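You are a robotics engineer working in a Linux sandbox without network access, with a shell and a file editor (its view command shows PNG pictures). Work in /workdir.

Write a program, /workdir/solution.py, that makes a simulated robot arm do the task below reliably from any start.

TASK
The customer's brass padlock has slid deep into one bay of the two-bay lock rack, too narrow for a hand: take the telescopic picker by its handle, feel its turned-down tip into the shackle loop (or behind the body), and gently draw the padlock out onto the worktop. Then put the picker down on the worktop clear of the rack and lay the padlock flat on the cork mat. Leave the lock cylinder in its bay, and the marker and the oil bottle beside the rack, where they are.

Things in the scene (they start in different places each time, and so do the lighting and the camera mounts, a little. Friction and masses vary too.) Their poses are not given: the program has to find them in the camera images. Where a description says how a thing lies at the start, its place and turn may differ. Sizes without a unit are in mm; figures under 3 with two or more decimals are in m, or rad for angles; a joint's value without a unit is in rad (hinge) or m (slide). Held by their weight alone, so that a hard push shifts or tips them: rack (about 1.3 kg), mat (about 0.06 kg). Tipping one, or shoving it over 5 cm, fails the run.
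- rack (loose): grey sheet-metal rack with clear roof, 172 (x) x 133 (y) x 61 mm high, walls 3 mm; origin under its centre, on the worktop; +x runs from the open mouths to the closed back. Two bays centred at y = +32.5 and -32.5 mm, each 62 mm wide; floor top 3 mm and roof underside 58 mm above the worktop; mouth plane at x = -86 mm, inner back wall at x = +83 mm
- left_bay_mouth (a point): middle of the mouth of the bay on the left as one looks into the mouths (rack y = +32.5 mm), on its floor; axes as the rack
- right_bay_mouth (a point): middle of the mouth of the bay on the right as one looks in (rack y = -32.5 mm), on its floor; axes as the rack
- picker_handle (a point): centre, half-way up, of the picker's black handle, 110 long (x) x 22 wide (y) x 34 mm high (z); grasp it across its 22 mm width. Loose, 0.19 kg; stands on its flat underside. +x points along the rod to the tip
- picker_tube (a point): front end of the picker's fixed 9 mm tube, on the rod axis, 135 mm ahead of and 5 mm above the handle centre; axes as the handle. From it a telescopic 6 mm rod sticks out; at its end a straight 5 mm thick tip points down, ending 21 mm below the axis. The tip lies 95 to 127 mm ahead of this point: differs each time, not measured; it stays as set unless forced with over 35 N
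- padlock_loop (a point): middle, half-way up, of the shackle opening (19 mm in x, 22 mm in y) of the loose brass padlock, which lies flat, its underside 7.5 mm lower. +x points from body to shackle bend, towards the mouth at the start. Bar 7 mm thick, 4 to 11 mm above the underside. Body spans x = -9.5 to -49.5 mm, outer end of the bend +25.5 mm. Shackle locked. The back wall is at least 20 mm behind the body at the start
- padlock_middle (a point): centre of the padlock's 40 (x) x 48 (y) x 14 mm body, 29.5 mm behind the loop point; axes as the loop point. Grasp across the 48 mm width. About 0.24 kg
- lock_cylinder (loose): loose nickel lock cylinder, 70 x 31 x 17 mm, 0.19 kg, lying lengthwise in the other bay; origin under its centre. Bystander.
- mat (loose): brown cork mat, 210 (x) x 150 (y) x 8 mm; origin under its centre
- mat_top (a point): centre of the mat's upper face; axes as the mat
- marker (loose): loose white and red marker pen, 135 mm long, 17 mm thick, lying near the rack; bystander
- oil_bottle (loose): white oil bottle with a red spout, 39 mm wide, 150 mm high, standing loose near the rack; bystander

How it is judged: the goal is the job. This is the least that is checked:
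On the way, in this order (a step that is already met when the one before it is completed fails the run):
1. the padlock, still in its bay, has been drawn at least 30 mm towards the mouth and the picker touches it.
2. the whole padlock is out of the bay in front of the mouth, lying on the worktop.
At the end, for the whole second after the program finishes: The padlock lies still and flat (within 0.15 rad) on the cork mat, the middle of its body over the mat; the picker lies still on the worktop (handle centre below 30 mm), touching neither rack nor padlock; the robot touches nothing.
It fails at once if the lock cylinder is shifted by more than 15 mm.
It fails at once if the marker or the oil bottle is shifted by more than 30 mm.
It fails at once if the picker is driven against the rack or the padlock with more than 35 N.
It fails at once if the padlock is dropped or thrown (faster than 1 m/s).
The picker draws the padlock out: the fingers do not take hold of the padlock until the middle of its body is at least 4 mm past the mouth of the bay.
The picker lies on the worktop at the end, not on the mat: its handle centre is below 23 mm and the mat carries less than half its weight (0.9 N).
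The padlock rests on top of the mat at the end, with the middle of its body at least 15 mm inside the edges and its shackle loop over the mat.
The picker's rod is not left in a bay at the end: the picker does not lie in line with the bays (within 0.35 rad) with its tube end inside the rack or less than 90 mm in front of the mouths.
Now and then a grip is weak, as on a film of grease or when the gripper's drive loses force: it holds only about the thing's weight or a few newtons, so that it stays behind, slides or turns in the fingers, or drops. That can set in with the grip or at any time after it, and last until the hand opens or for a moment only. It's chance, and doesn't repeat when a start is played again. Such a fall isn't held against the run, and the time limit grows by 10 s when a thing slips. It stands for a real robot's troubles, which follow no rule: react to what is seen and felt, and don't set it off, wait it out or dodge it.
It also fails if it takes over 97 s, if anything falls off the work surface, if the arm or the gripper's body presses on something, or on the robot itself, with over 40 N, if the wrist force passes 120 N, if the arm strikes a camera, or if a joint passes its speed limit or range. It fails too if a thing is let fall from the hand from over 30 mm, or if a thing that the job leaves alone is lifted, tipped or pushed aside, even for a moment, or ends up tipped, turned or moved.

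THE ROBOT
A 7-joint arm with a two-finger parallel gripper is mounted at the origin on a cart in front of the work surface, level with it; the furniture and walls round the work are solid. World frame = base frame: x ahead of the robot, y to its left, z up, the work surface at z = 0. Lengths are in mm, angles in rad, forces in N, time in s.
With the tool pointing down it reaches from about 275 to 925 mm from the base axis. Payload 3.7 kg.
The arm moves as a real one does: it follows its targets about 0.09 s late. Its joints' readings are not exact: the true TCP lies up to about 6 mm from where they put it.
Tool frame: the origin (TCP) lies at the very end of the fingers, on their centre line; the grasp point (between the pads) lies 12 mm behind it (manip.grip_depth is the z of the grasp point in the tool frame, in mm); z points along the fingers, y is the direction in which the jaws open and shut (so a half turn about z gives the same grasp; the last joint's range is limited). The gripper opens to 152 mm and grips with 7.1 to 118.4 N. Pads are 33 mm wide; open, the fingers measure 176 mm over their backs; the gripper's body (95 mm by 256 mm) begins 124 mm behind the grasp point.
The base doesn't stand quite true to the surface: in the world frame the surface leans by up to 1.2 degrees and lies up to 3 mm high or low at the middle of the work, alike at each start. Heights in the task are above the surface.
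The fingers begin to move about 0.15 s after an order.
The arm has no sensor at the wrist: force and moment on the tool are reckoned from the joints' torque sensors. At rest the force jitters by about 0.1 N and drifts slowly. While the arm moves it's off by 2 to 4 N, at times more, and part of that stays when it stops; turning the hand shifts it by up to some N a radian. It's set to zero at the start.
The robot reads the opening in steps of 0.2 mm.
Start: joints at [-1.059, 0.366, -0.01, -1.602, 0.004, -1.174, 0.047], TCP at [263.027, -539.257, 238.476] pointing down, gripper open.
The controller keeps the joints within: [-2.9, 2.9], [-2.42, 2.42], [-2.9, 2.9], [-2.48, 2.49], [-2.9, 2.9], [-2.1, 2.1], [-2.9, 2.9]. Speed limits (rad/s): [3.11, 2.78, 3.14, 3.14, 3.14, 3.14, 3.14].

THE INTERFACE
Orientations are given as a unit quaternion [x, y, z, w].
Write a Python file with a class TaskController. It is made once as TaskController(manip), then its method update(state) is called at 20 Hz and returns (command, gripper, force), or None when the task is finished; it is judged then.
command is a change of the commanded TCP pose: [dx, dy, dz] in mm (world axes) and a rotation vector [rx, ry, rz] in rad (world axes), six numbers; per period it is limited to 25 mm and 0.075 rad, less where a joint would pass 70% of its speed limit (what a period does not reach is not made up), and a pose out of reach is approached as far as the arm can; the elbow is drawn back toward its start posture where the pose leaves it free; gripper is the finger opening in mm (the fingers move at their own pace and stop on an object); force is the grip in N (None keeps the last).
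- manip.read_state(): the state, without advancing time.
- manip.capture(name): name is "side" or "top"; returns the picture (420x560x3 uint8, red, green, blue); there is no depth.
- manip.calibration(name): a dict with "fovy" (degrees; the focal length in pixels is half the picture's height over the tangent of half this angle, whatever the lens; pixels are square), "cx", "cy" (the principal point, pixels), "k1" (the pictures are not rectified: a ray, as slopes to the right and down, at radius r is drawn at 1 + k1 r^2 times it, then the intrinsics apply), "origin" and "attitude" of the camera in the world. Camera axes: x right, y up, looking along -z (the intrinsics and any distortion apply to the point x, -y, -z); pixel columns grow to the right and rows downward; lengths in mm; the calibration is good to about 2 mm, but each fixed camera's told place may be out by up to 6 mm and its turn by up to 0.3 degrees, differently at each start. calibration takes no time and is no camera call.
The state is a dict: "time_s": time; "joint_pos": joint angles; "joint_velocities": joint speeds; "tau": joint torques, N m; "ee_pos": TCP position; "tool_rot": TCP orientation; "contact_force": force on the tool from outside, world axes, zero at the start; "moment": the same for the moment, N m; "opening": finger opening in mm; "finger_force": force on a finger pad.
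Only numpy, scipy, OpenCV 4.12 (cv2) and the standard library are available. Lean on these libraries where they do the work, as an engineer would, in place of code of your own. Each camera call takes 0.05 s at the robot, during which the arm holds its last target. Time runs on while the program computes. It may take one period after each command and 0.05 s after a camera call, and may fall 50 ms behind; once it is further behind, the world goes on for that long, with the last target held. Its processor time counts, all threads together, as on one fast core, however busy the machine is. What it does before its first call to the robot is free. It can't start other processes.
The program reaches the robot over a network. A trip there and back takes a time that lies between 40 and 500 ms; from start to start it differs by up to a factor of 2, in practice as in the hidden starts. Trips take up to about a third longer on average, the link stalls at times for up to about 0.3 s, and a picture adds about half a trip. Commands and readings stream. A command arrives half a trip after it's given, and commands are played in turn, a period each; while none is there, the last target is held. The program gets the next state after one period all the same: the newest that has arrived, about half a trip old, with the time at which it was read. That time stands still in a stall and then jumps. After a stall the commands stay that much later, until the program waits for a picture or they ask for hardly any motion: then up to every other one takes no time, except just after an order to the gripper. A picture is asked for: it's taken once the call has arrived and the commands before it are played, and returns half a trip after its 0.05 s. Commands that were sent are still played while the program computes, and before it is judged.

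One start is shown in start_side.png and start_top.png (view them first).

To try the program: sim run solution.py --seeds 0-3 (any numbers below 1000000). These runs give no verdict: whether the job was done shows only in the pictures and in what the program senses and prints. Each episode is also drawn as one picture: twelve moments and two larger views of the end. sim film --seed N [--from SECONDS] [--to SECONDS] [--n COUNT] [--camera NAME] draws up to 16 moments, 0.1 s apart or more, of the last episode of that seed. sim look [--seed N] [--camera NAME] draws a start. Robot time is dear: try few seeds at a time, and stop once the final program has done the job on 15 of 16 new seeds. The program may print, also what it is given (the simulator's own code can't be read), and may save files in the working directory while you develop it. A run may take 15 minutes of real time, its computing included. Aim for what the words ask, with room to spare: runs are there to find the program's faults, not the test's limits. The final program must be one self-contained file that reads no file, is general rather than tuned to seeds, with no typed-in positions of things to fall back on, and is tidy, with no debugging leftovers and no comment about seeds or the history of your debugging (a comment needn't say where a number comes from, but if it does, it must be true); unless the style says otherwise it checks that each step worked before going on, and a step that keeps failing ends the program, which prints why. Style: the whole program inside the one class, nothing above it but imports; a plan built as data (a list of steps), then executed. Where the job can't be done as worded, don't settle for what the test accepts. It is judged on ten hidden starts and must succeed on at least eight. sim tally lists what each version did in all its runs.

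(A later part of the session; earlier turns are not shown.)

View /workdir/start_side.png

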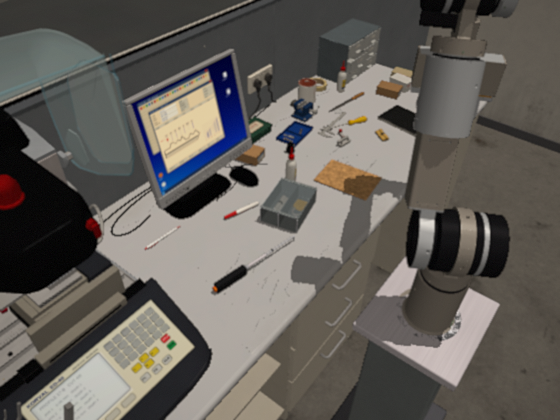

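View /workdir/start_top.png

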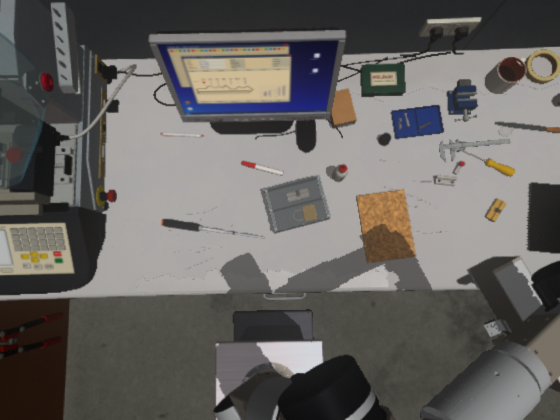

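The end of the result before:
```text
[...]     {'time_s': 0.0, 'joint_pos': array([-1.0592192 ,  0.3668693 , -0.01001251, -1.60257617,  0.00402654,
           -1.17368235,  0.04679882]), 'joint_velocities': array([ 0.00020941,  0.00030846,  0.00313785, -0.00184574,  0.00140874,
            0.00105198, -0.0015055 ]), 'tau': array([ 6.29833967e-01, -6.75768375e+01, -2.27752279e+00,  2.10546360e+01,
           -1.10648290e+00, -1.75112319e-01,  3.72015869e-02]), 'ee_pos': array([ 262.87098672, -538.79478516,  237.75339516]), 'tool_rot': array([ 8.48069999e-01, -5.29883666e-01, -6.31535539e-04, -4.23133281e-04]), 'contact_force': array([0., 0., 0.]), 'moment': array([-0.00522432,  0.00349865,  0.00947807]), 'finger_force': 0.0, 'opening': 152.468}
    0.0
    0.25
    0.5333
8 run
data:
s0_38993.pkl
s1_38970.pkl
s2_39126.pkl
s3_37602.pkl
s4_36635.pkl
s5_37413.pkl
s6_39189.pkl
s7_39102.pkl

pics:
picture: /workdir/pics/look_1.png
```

```bash
cd /workdir; cat > v.py <<'E'
import pickle,glob,cv2,numpy as np
fs=sorted(glob.glob('data/s*.pkl'))
D=[pickle.load(open(f,'rb')) for f in fs]
t=[cv2.resize(d['top'][0][110:310,120:460,::-1],None,fx=2.6,fy=2.6,interpolation=cv2.INTER_CUBIC) for d in D]
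cv2.imwrite('pics/tops.png',np.vstack([np.hstack(t[i:i+2]) for i in range(0,8,2)]))
t=[cv2.resize(d['side'][0][120:330,140:420,::-1],None,fx=3,fy=3,interpolation=cv2.INTER_CUBIC) for d in D]
cv2.imwrite('pics/sides.png',np.vstack([np.hstack(t[i:i+2]) for i in range(0,8,2)]))
print([np.std(d['top'][0].astype(float)-d['top'][1]) for d in D])
E
python3 v.py
```

View /workdir/pics/tops.png

View /workdir/pics/sides.png

View /workdir/pics/look_1.png

```text
[np.float64(0.9255021504471763), np.float64(0.9453610323143711), np.float64(0.9338267343083053), np.float64(0.954838650701979), np.float64(0.9645839485889979), np.float64(0.9677744037563321), np.float64(0.9472750363219353), np.float64(0.9831426052417979)]
```

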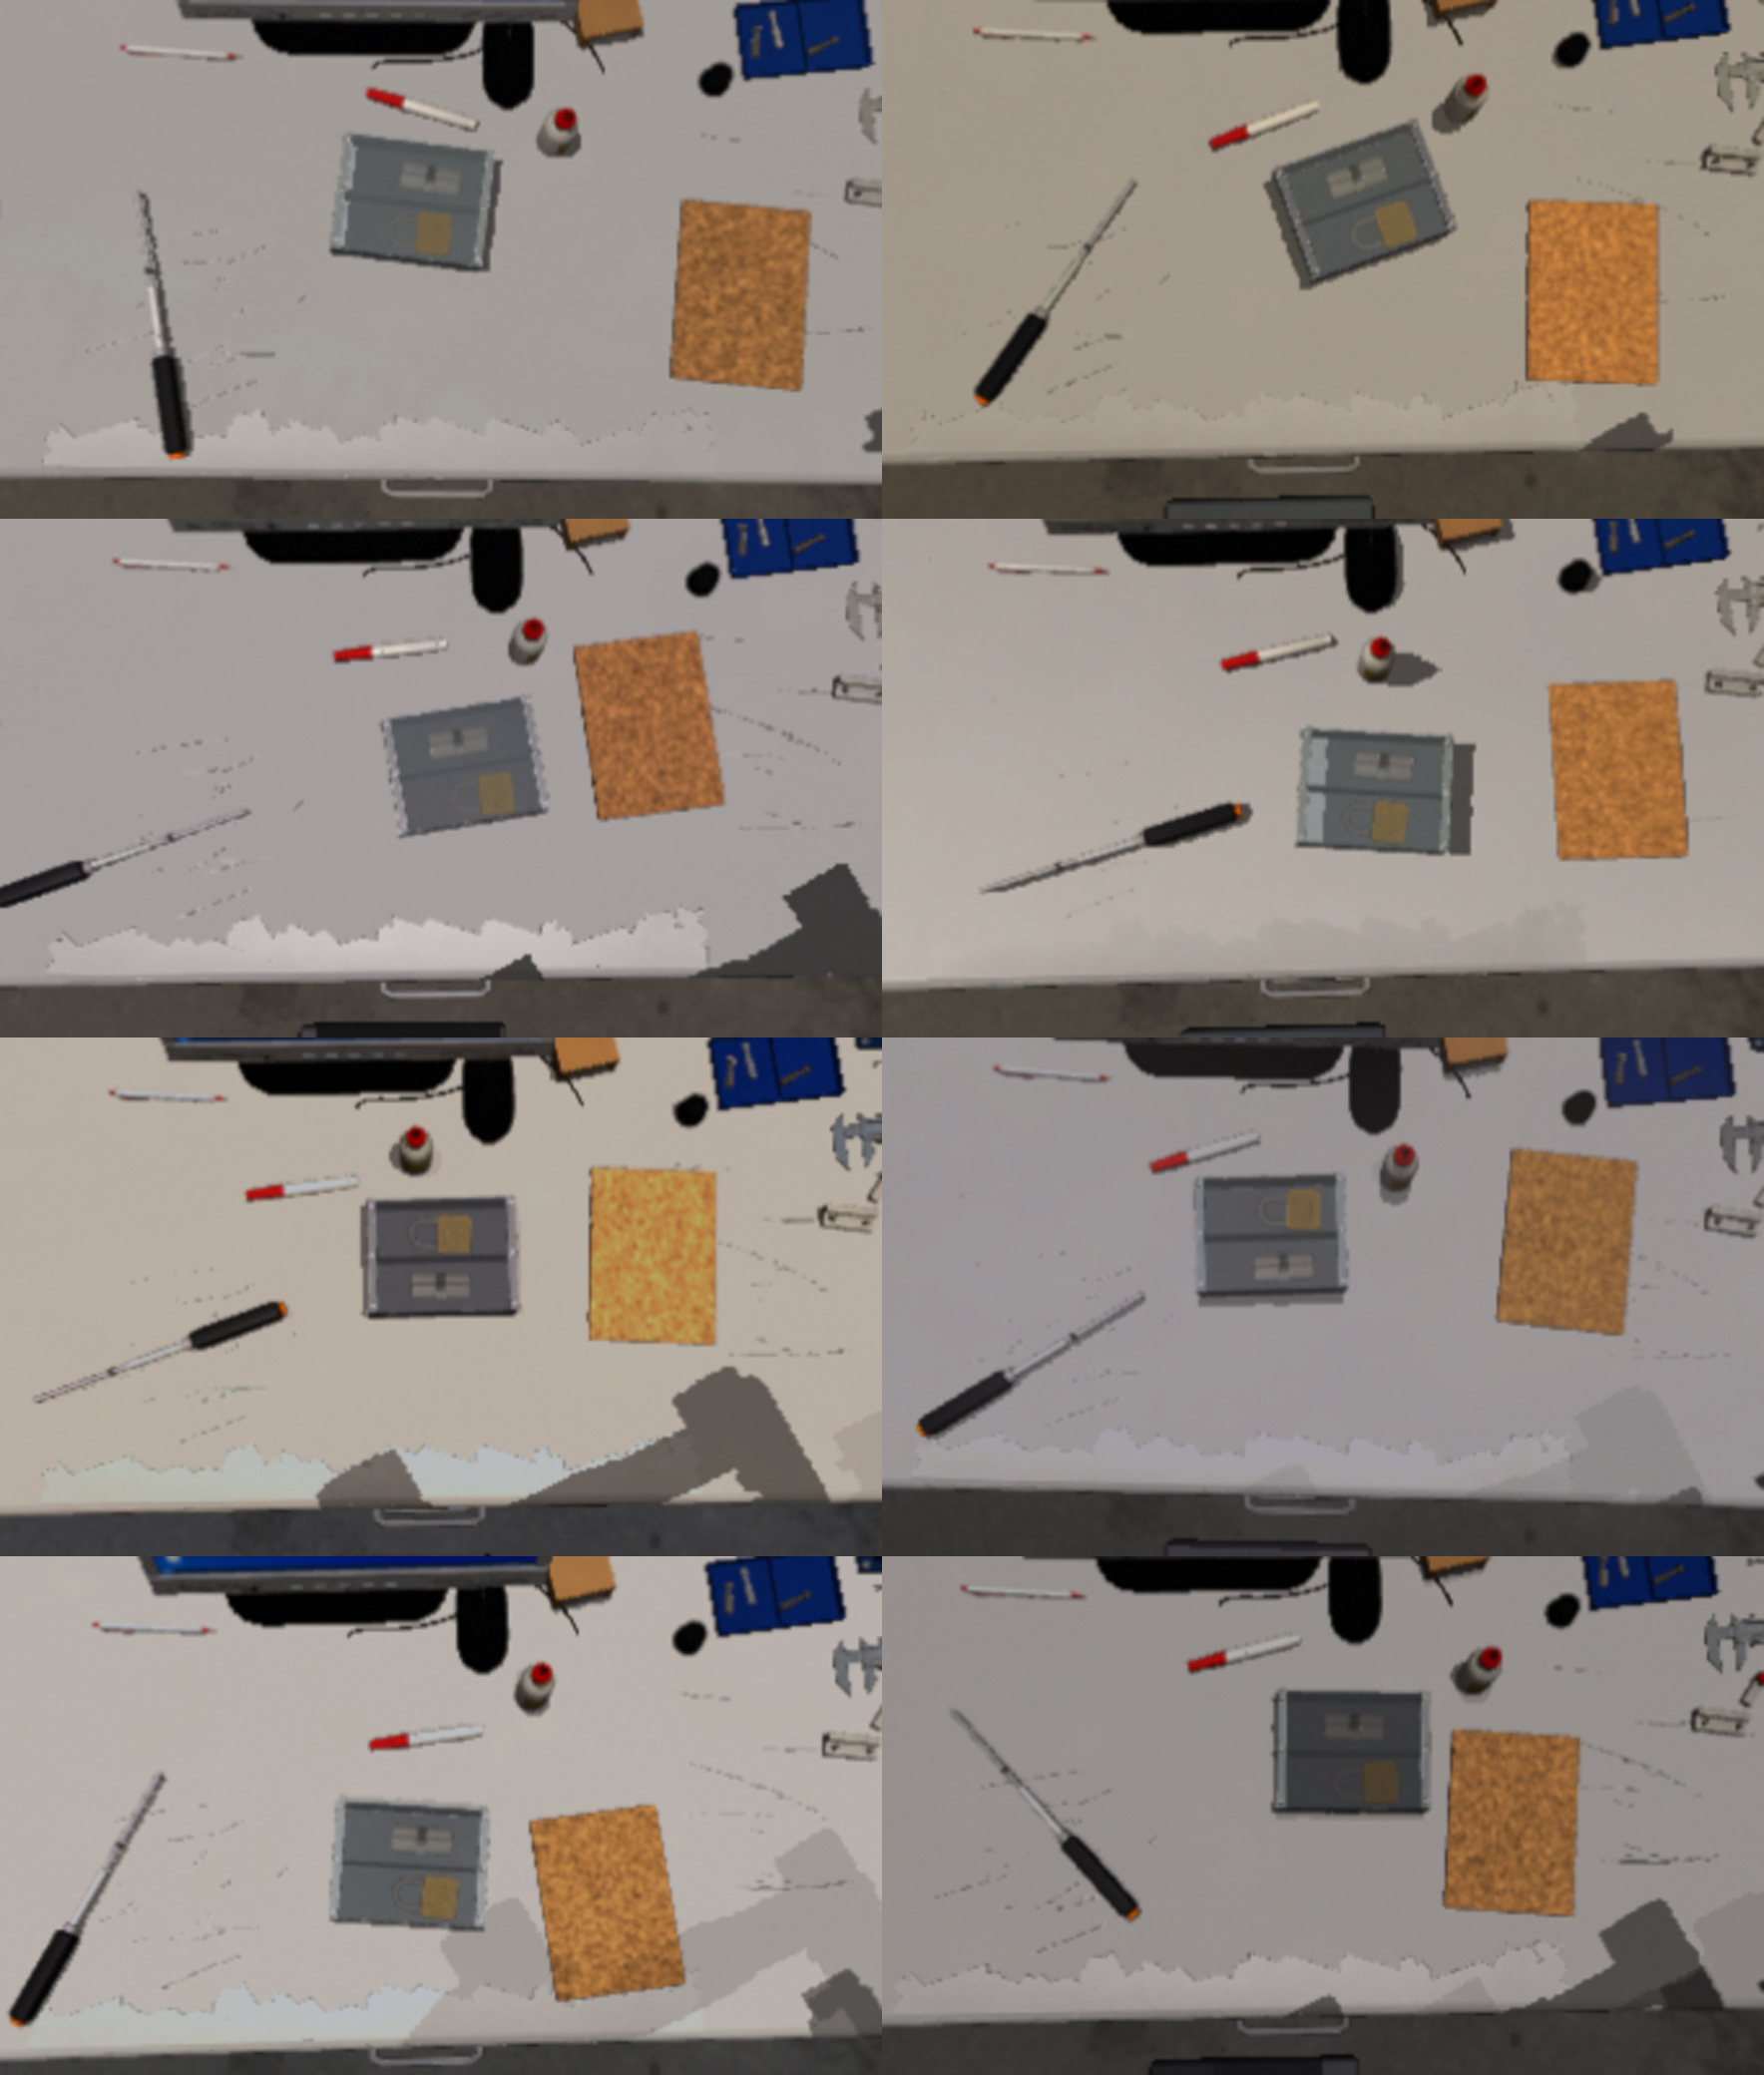

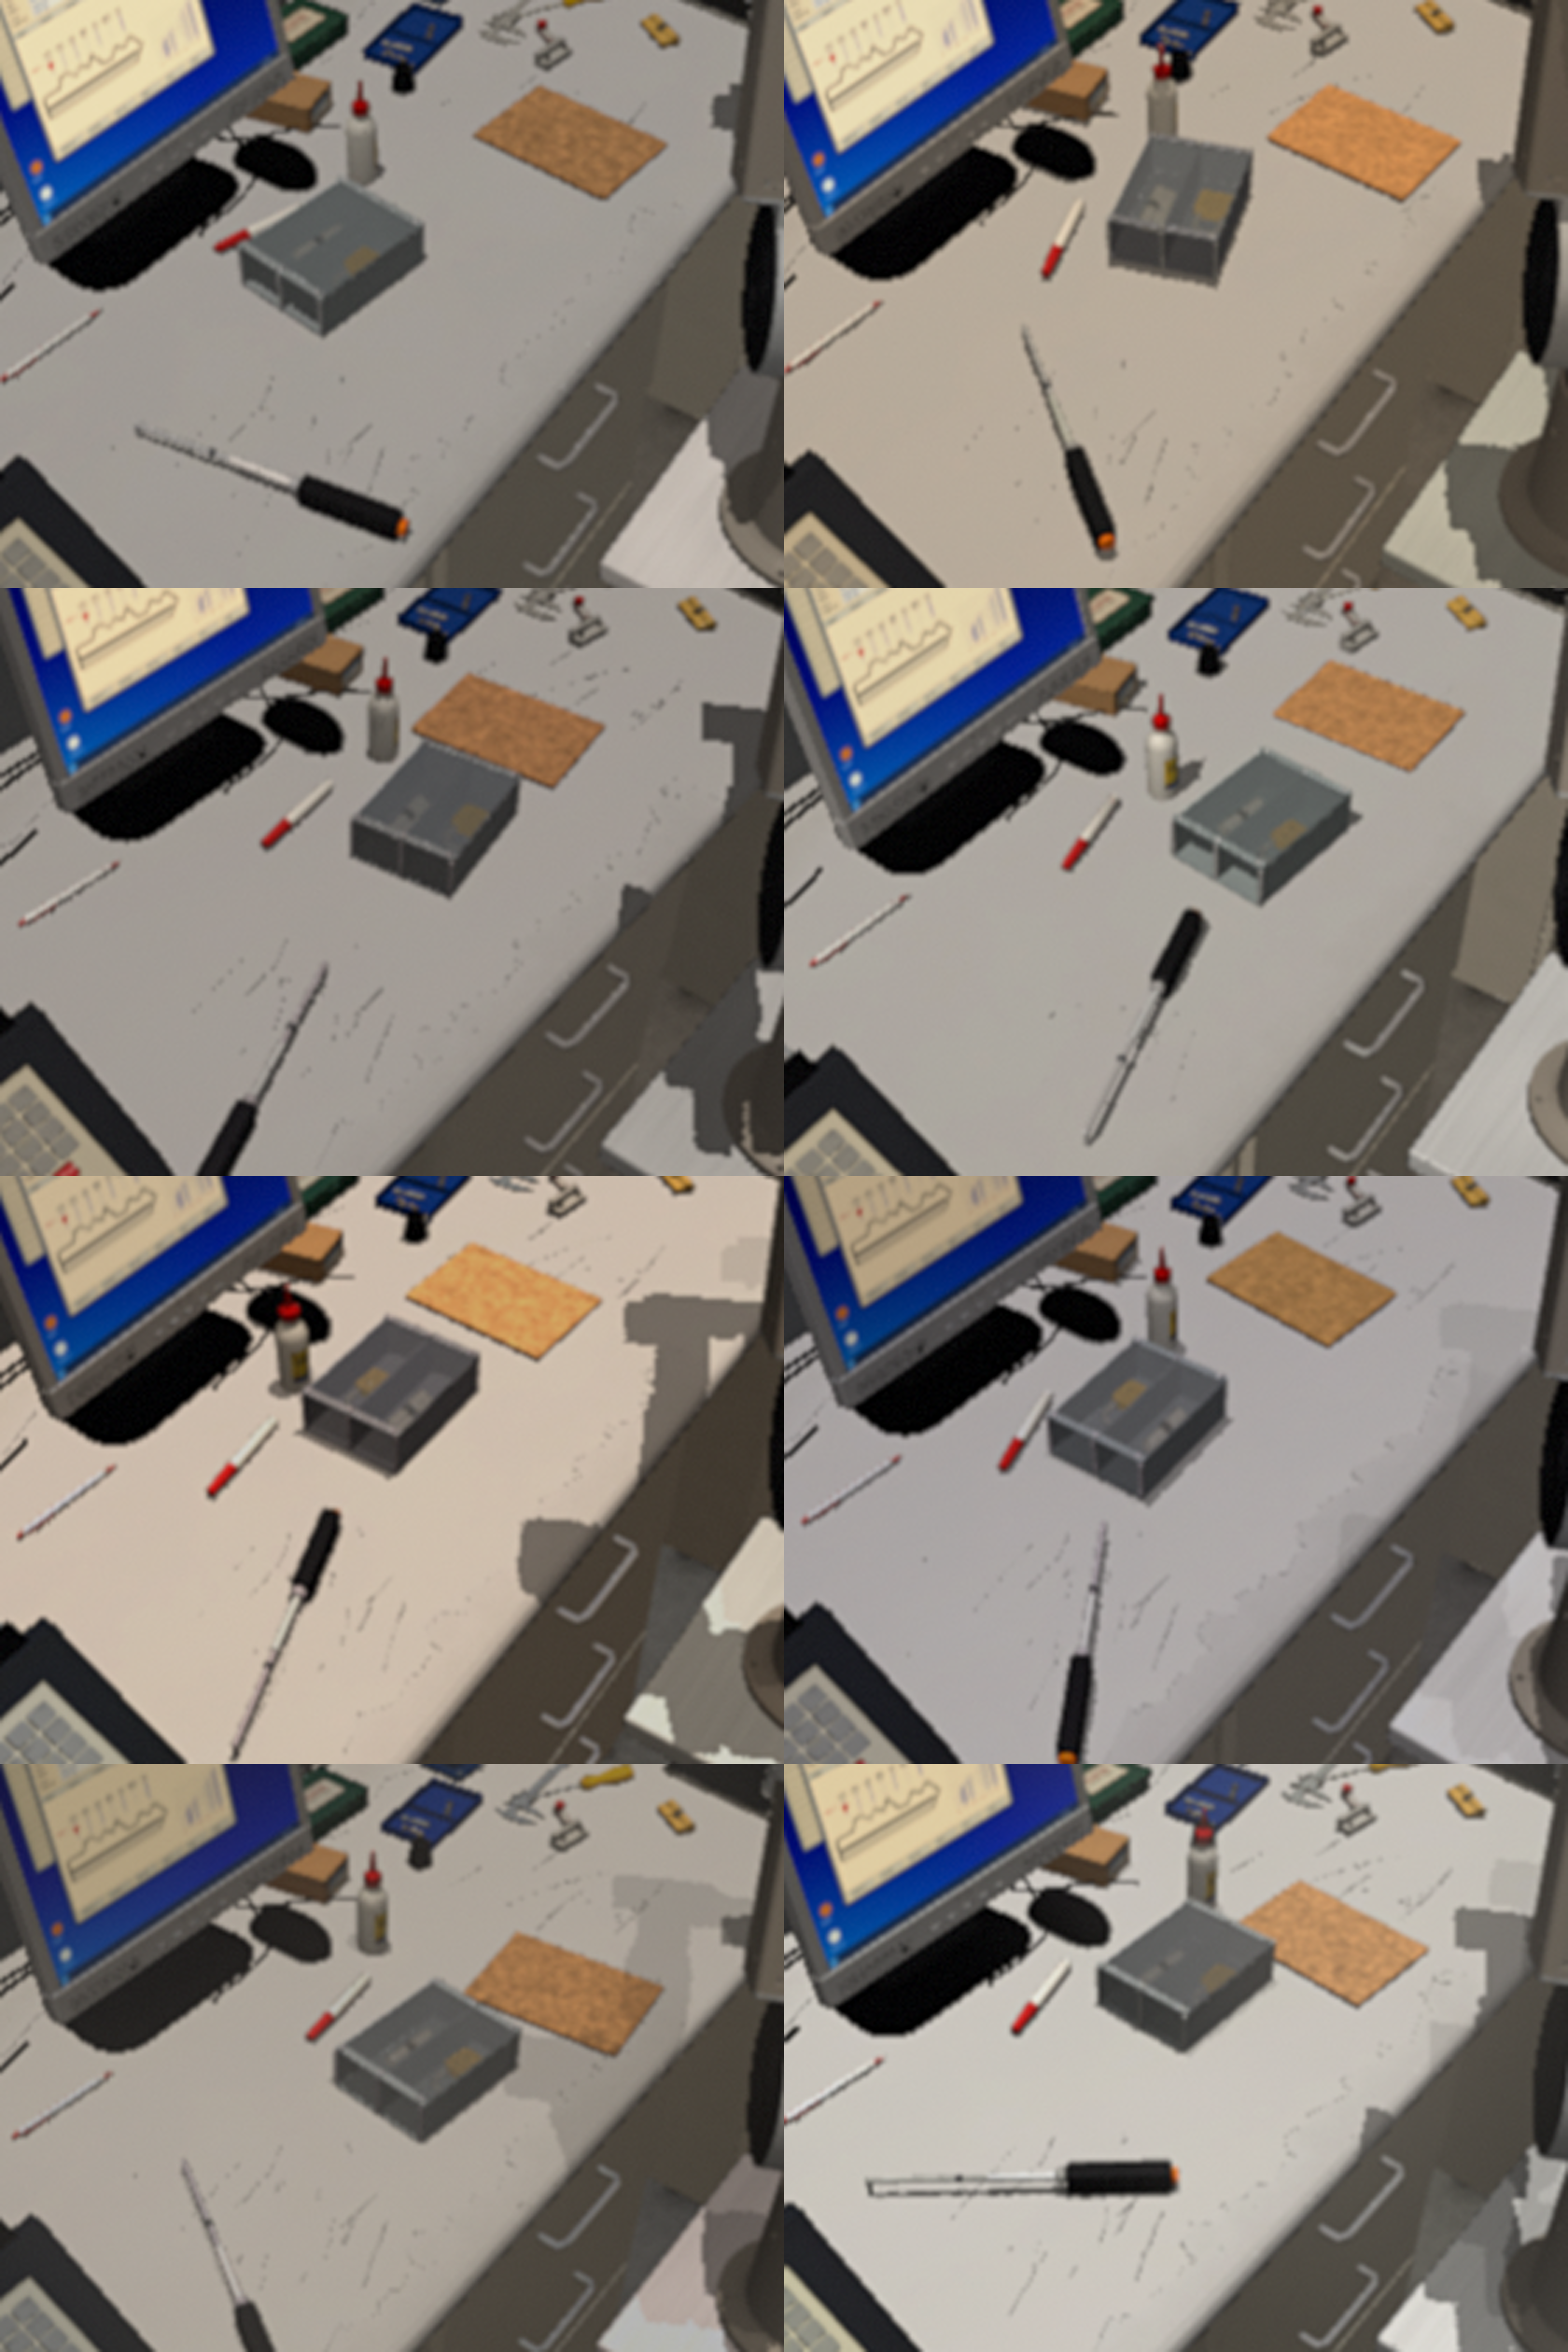

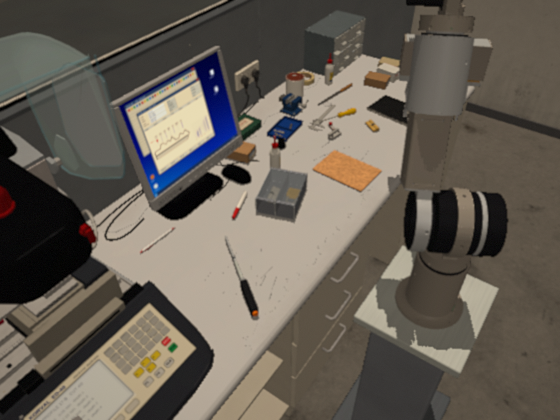

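```bash
cd /workdir; cat > cam.py <<'E'
import pickle,glob,cv2,numpy as np
from scipy.spatial.transform import Rotation as R
def proj(c,P):
    q=(np.asarray(P,float)-c['origin'])@R.from_quat(c['attitude']).as_matrix()
    s=np.stack([q[...,0],-q[...,1]],-1)/-q[...,2:]
    f=210/np.tan(np.radians(c['fovy'])/2)
    return s*(1+c['k1']*(s**2).sum(-1,keepdims=True))*f+[c['cx'],c['cy']]
def back(c,uv,z):
    f=210/np.tan(np.radians(c['fovy'])/2)
    d=(np.array(uv,float)-[c['cx'],c['cy']])/f; s=d
    for _ in range(5): s=d/(1+c['k1']*(s@s))
    r=R.from_quat(c['attitude']).apply([s[0],-s[1],-1]); return c['origin']+r*(z-c['origin'][2])/r[2]
def ortho(c,im,x0,x1,y0,y1,z,st):
    X,Y=np.meshgrid(np.arange(x1,x0,-st),np.arange(y1,y0,-st),indexing='ij')
    uv=proj(c,np.stack([X,Y,0*X+z],-1)).astype(np.float32)
    return cv2.remap(im,uv[...,0],uv[...,1],cv2.INTER_CUBIC)
def load(): return [pickle.load(open(f,'rb')) for f in sorted(glob.glob('data/s*.pkl'))]
E
cat > v.py <<'E'
from cam import *
D=load()
t=[np.clip(ortho(d['cal']['top'],d['top'][0],400,680,-170,130,12,.6)[...,::-1]*1.6,0,255).astype(np.uint8) for d in D]
cv2.imwrite('pics/a.png',np.vstack([np.hstack(t[i:i+4]) for i in range(0,8,4)]))
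d=D[0]
o=ortho(d['cal']['top'],d['top'][0],150,1000,-700,800,0,1.)[...,::-1].copy()
for x in range(200,1000,100): cv2.line(o,(0,1000-x),(1500,1000-x),(0,255,0)); cv2.putText(o,str(x),(0,1000-x),0,.5,(0,255,255))
for y in range(-600,800,100): cv2.line(o,(800-y,0),(800-y,900),(0,255,0)); cv2.putText(o,str(y),(800-y,12),0,.5,(0,255,255))
cv2.imwrite('pics/b.png',o)
cv2.imwrite('pics/c.png',np.hstack([cv2.resize(d[n][0][...,::-1],None,fx=2,fy=2) for n in('top','side')]))
E
python3 v.py
```

View /workdir/pics/a.png

View /workdir/pics/b.png

View /workdir/pics/c.png

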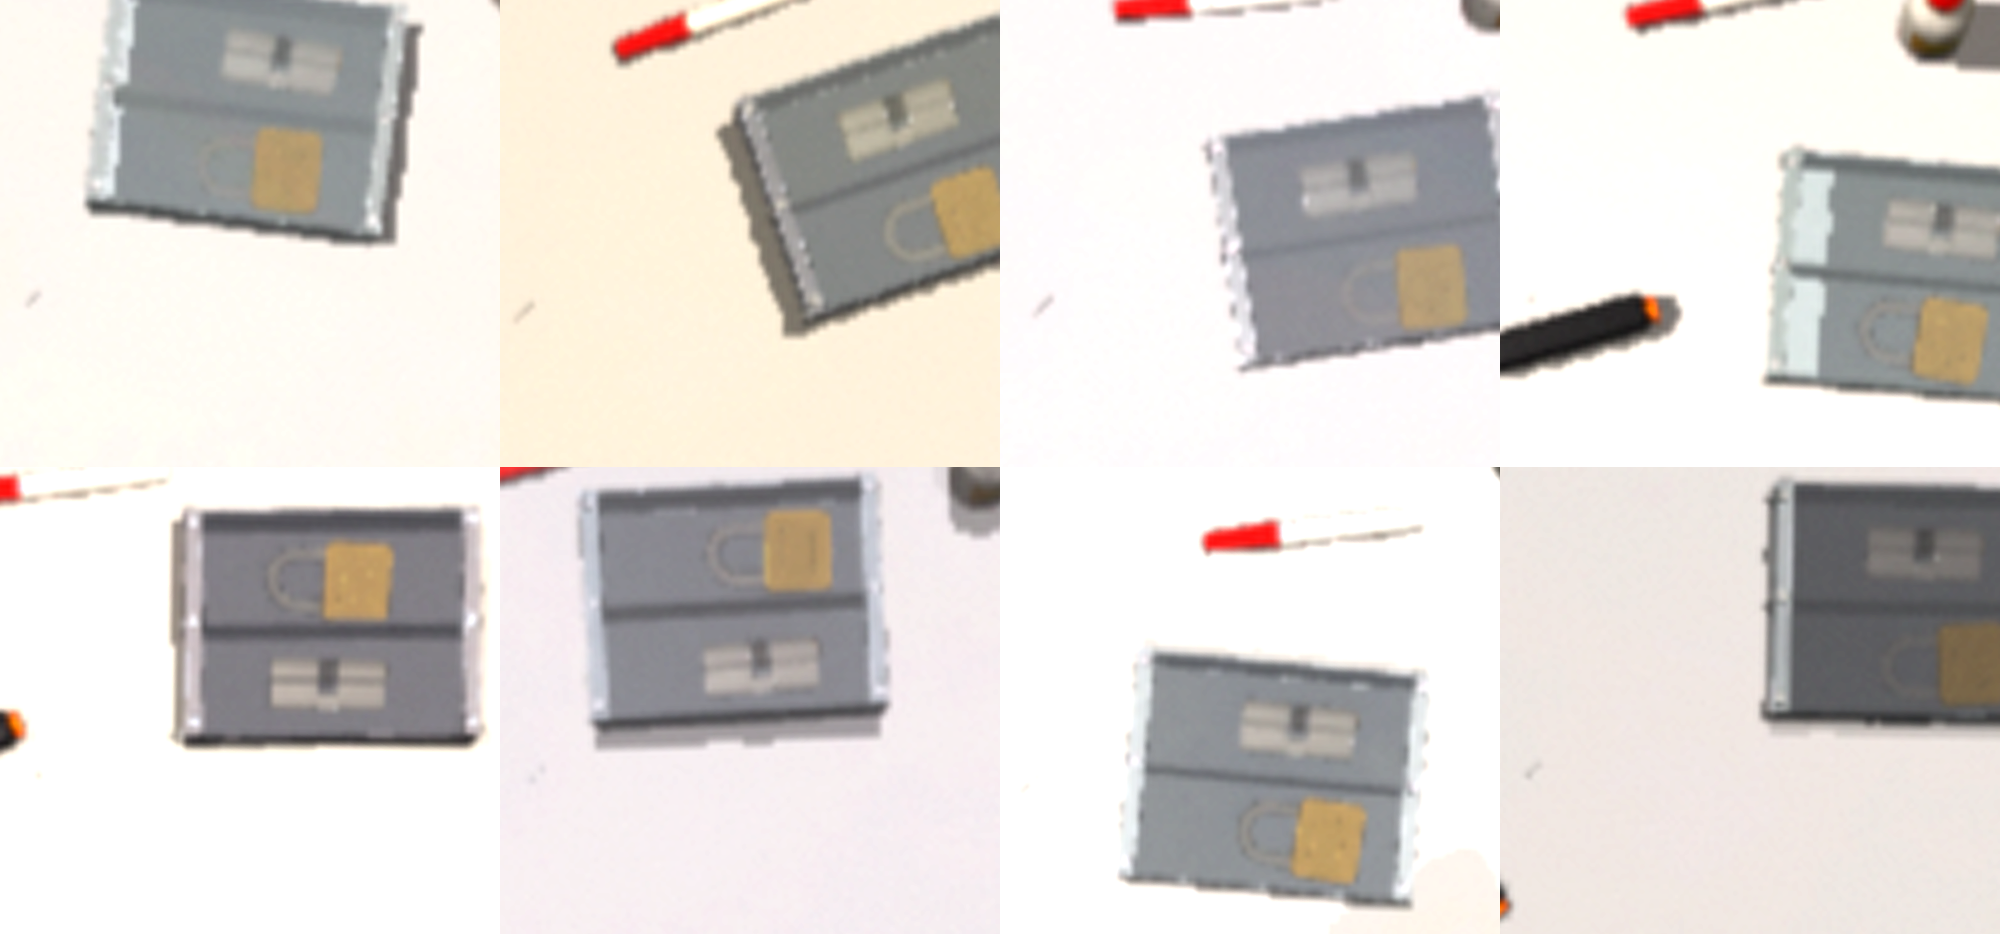

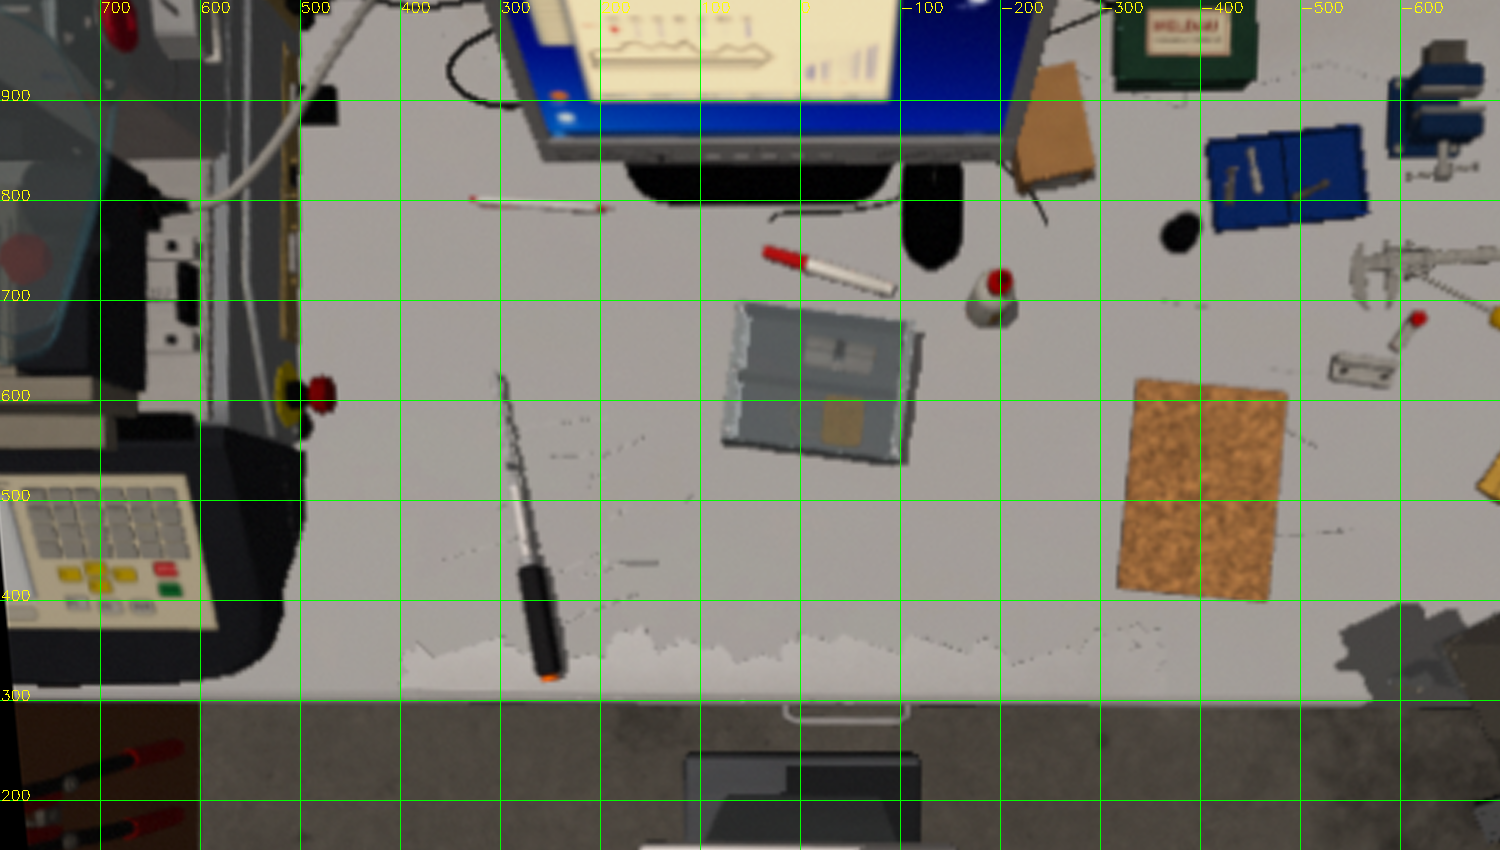

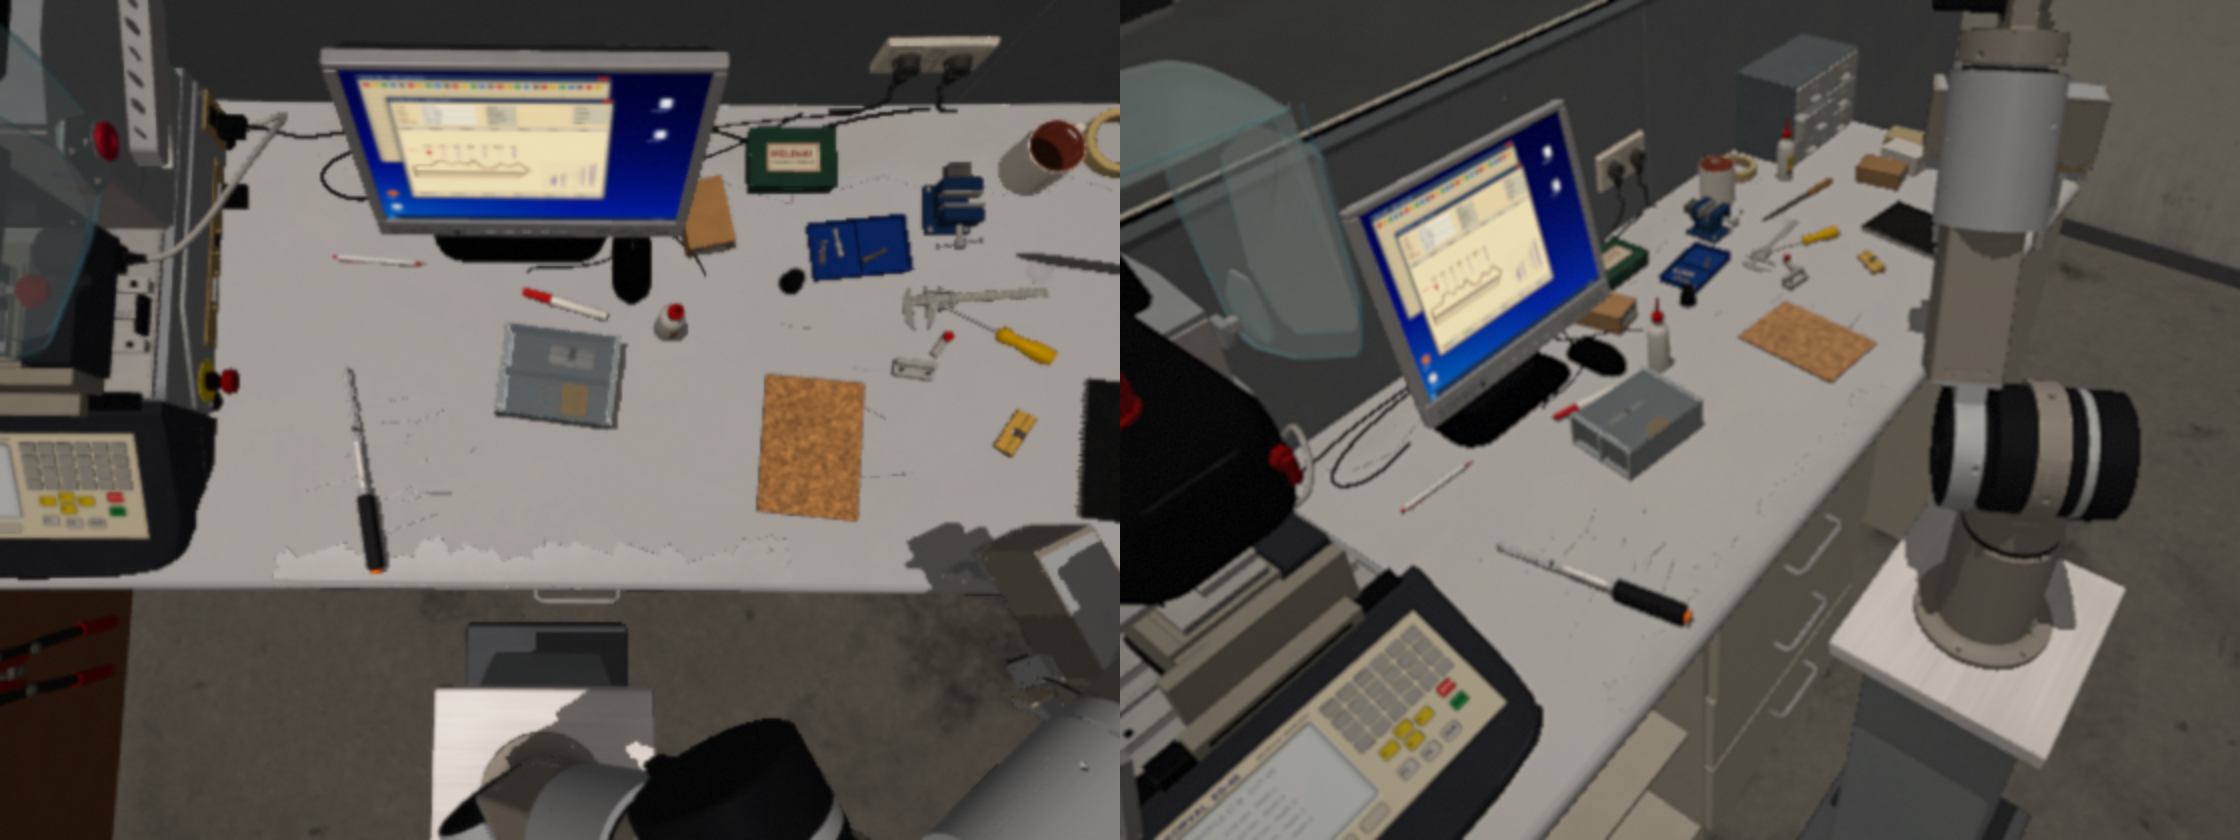

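```bash
cd /workdir; cat > v.py <<'E'
from cam import *
from scipy.optimize import least_squares
D=load();d=D[0];ct,cs=d['cal']['top'],d['cal']['side']
def tri(a,b):
    r=least_squares(lambda p:np.r_[proj(ct,p)-np.array(a)/2+.25,proj(cs,p)-(np.array(b)-[1120,0])/2+.25],[500,0,0]);return r.x.round(),r.fun.round(1)
print('estop',tri((230,381),(1283,460)))
print('mon bl',tri((383,234),(1430,425)),'mon tl',tri((323,52),(1343,212)))
print('cap',tri((376,571),(1688,617)))
print('console',tri((218,420),(1415,570)))
cv2.imwrite('pics/c.png',np.hstack([cv2.resize(d['top'][0][20:330,0:160,::-1]*1,None,fx=4,fy=4,interpolation=2),cv2.resize(d['side'][0][110:420,0:240,::-1],None,fx=4,fy=4,interpolation=2)]).astype(float)*1.6)
t=[]
for d in D:
    o=ortho(d['cal']['top'],d['top'][0],280,780,-540,520,10,2).astype(np.float32)
    w=np.median(o.reshape(-1,3),0); print(w)
    o/=w; g=o.mean(2); yl=(o[...,0]-o[...,2])/(g+.1)
    t.append(np.hstack([g*200,128+yl*300]))
cv2.imwrite('pics/a.png',np.vstack([np.hstack(t[i:i+2]) for i in range(0,8,2)]))
E
python3 v.py
```

View /workdir/pics/a.png

View /workdir/pics/c.png

```text
estop (array([655., 461., 230.]), array([-23.8, -33.9,  39.3,  11.8]))
mon bl (array([809., 238.,  85.]), array([ 0.2,  0.2, -0.3, -0.1])) mon tl (array([894., 244., 428.]), array([ 1.1,  1.5, -2.3, -0.9]))
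cap (array([319., 249.,  -2.]), array([ 0.6,  1. , -1. , -0.1]))
console (array([553., 462., 131.]), array([-5.6, -8.3,  9. ,  2.1]))
[162. 157. 152.]
[162. 152. 138.]
[164. 158. 158.]
[171. 163. 156.]
[184. 174. 163.]
[154. 149. 150.]
[184. 177. 172.]
[149. 144. 141.]
[ WARN:0@1.328] global loadsave.cpp:1063 imwrite_ Unsupported depth image for selected encoder is fallbacked to CV_8U.
```

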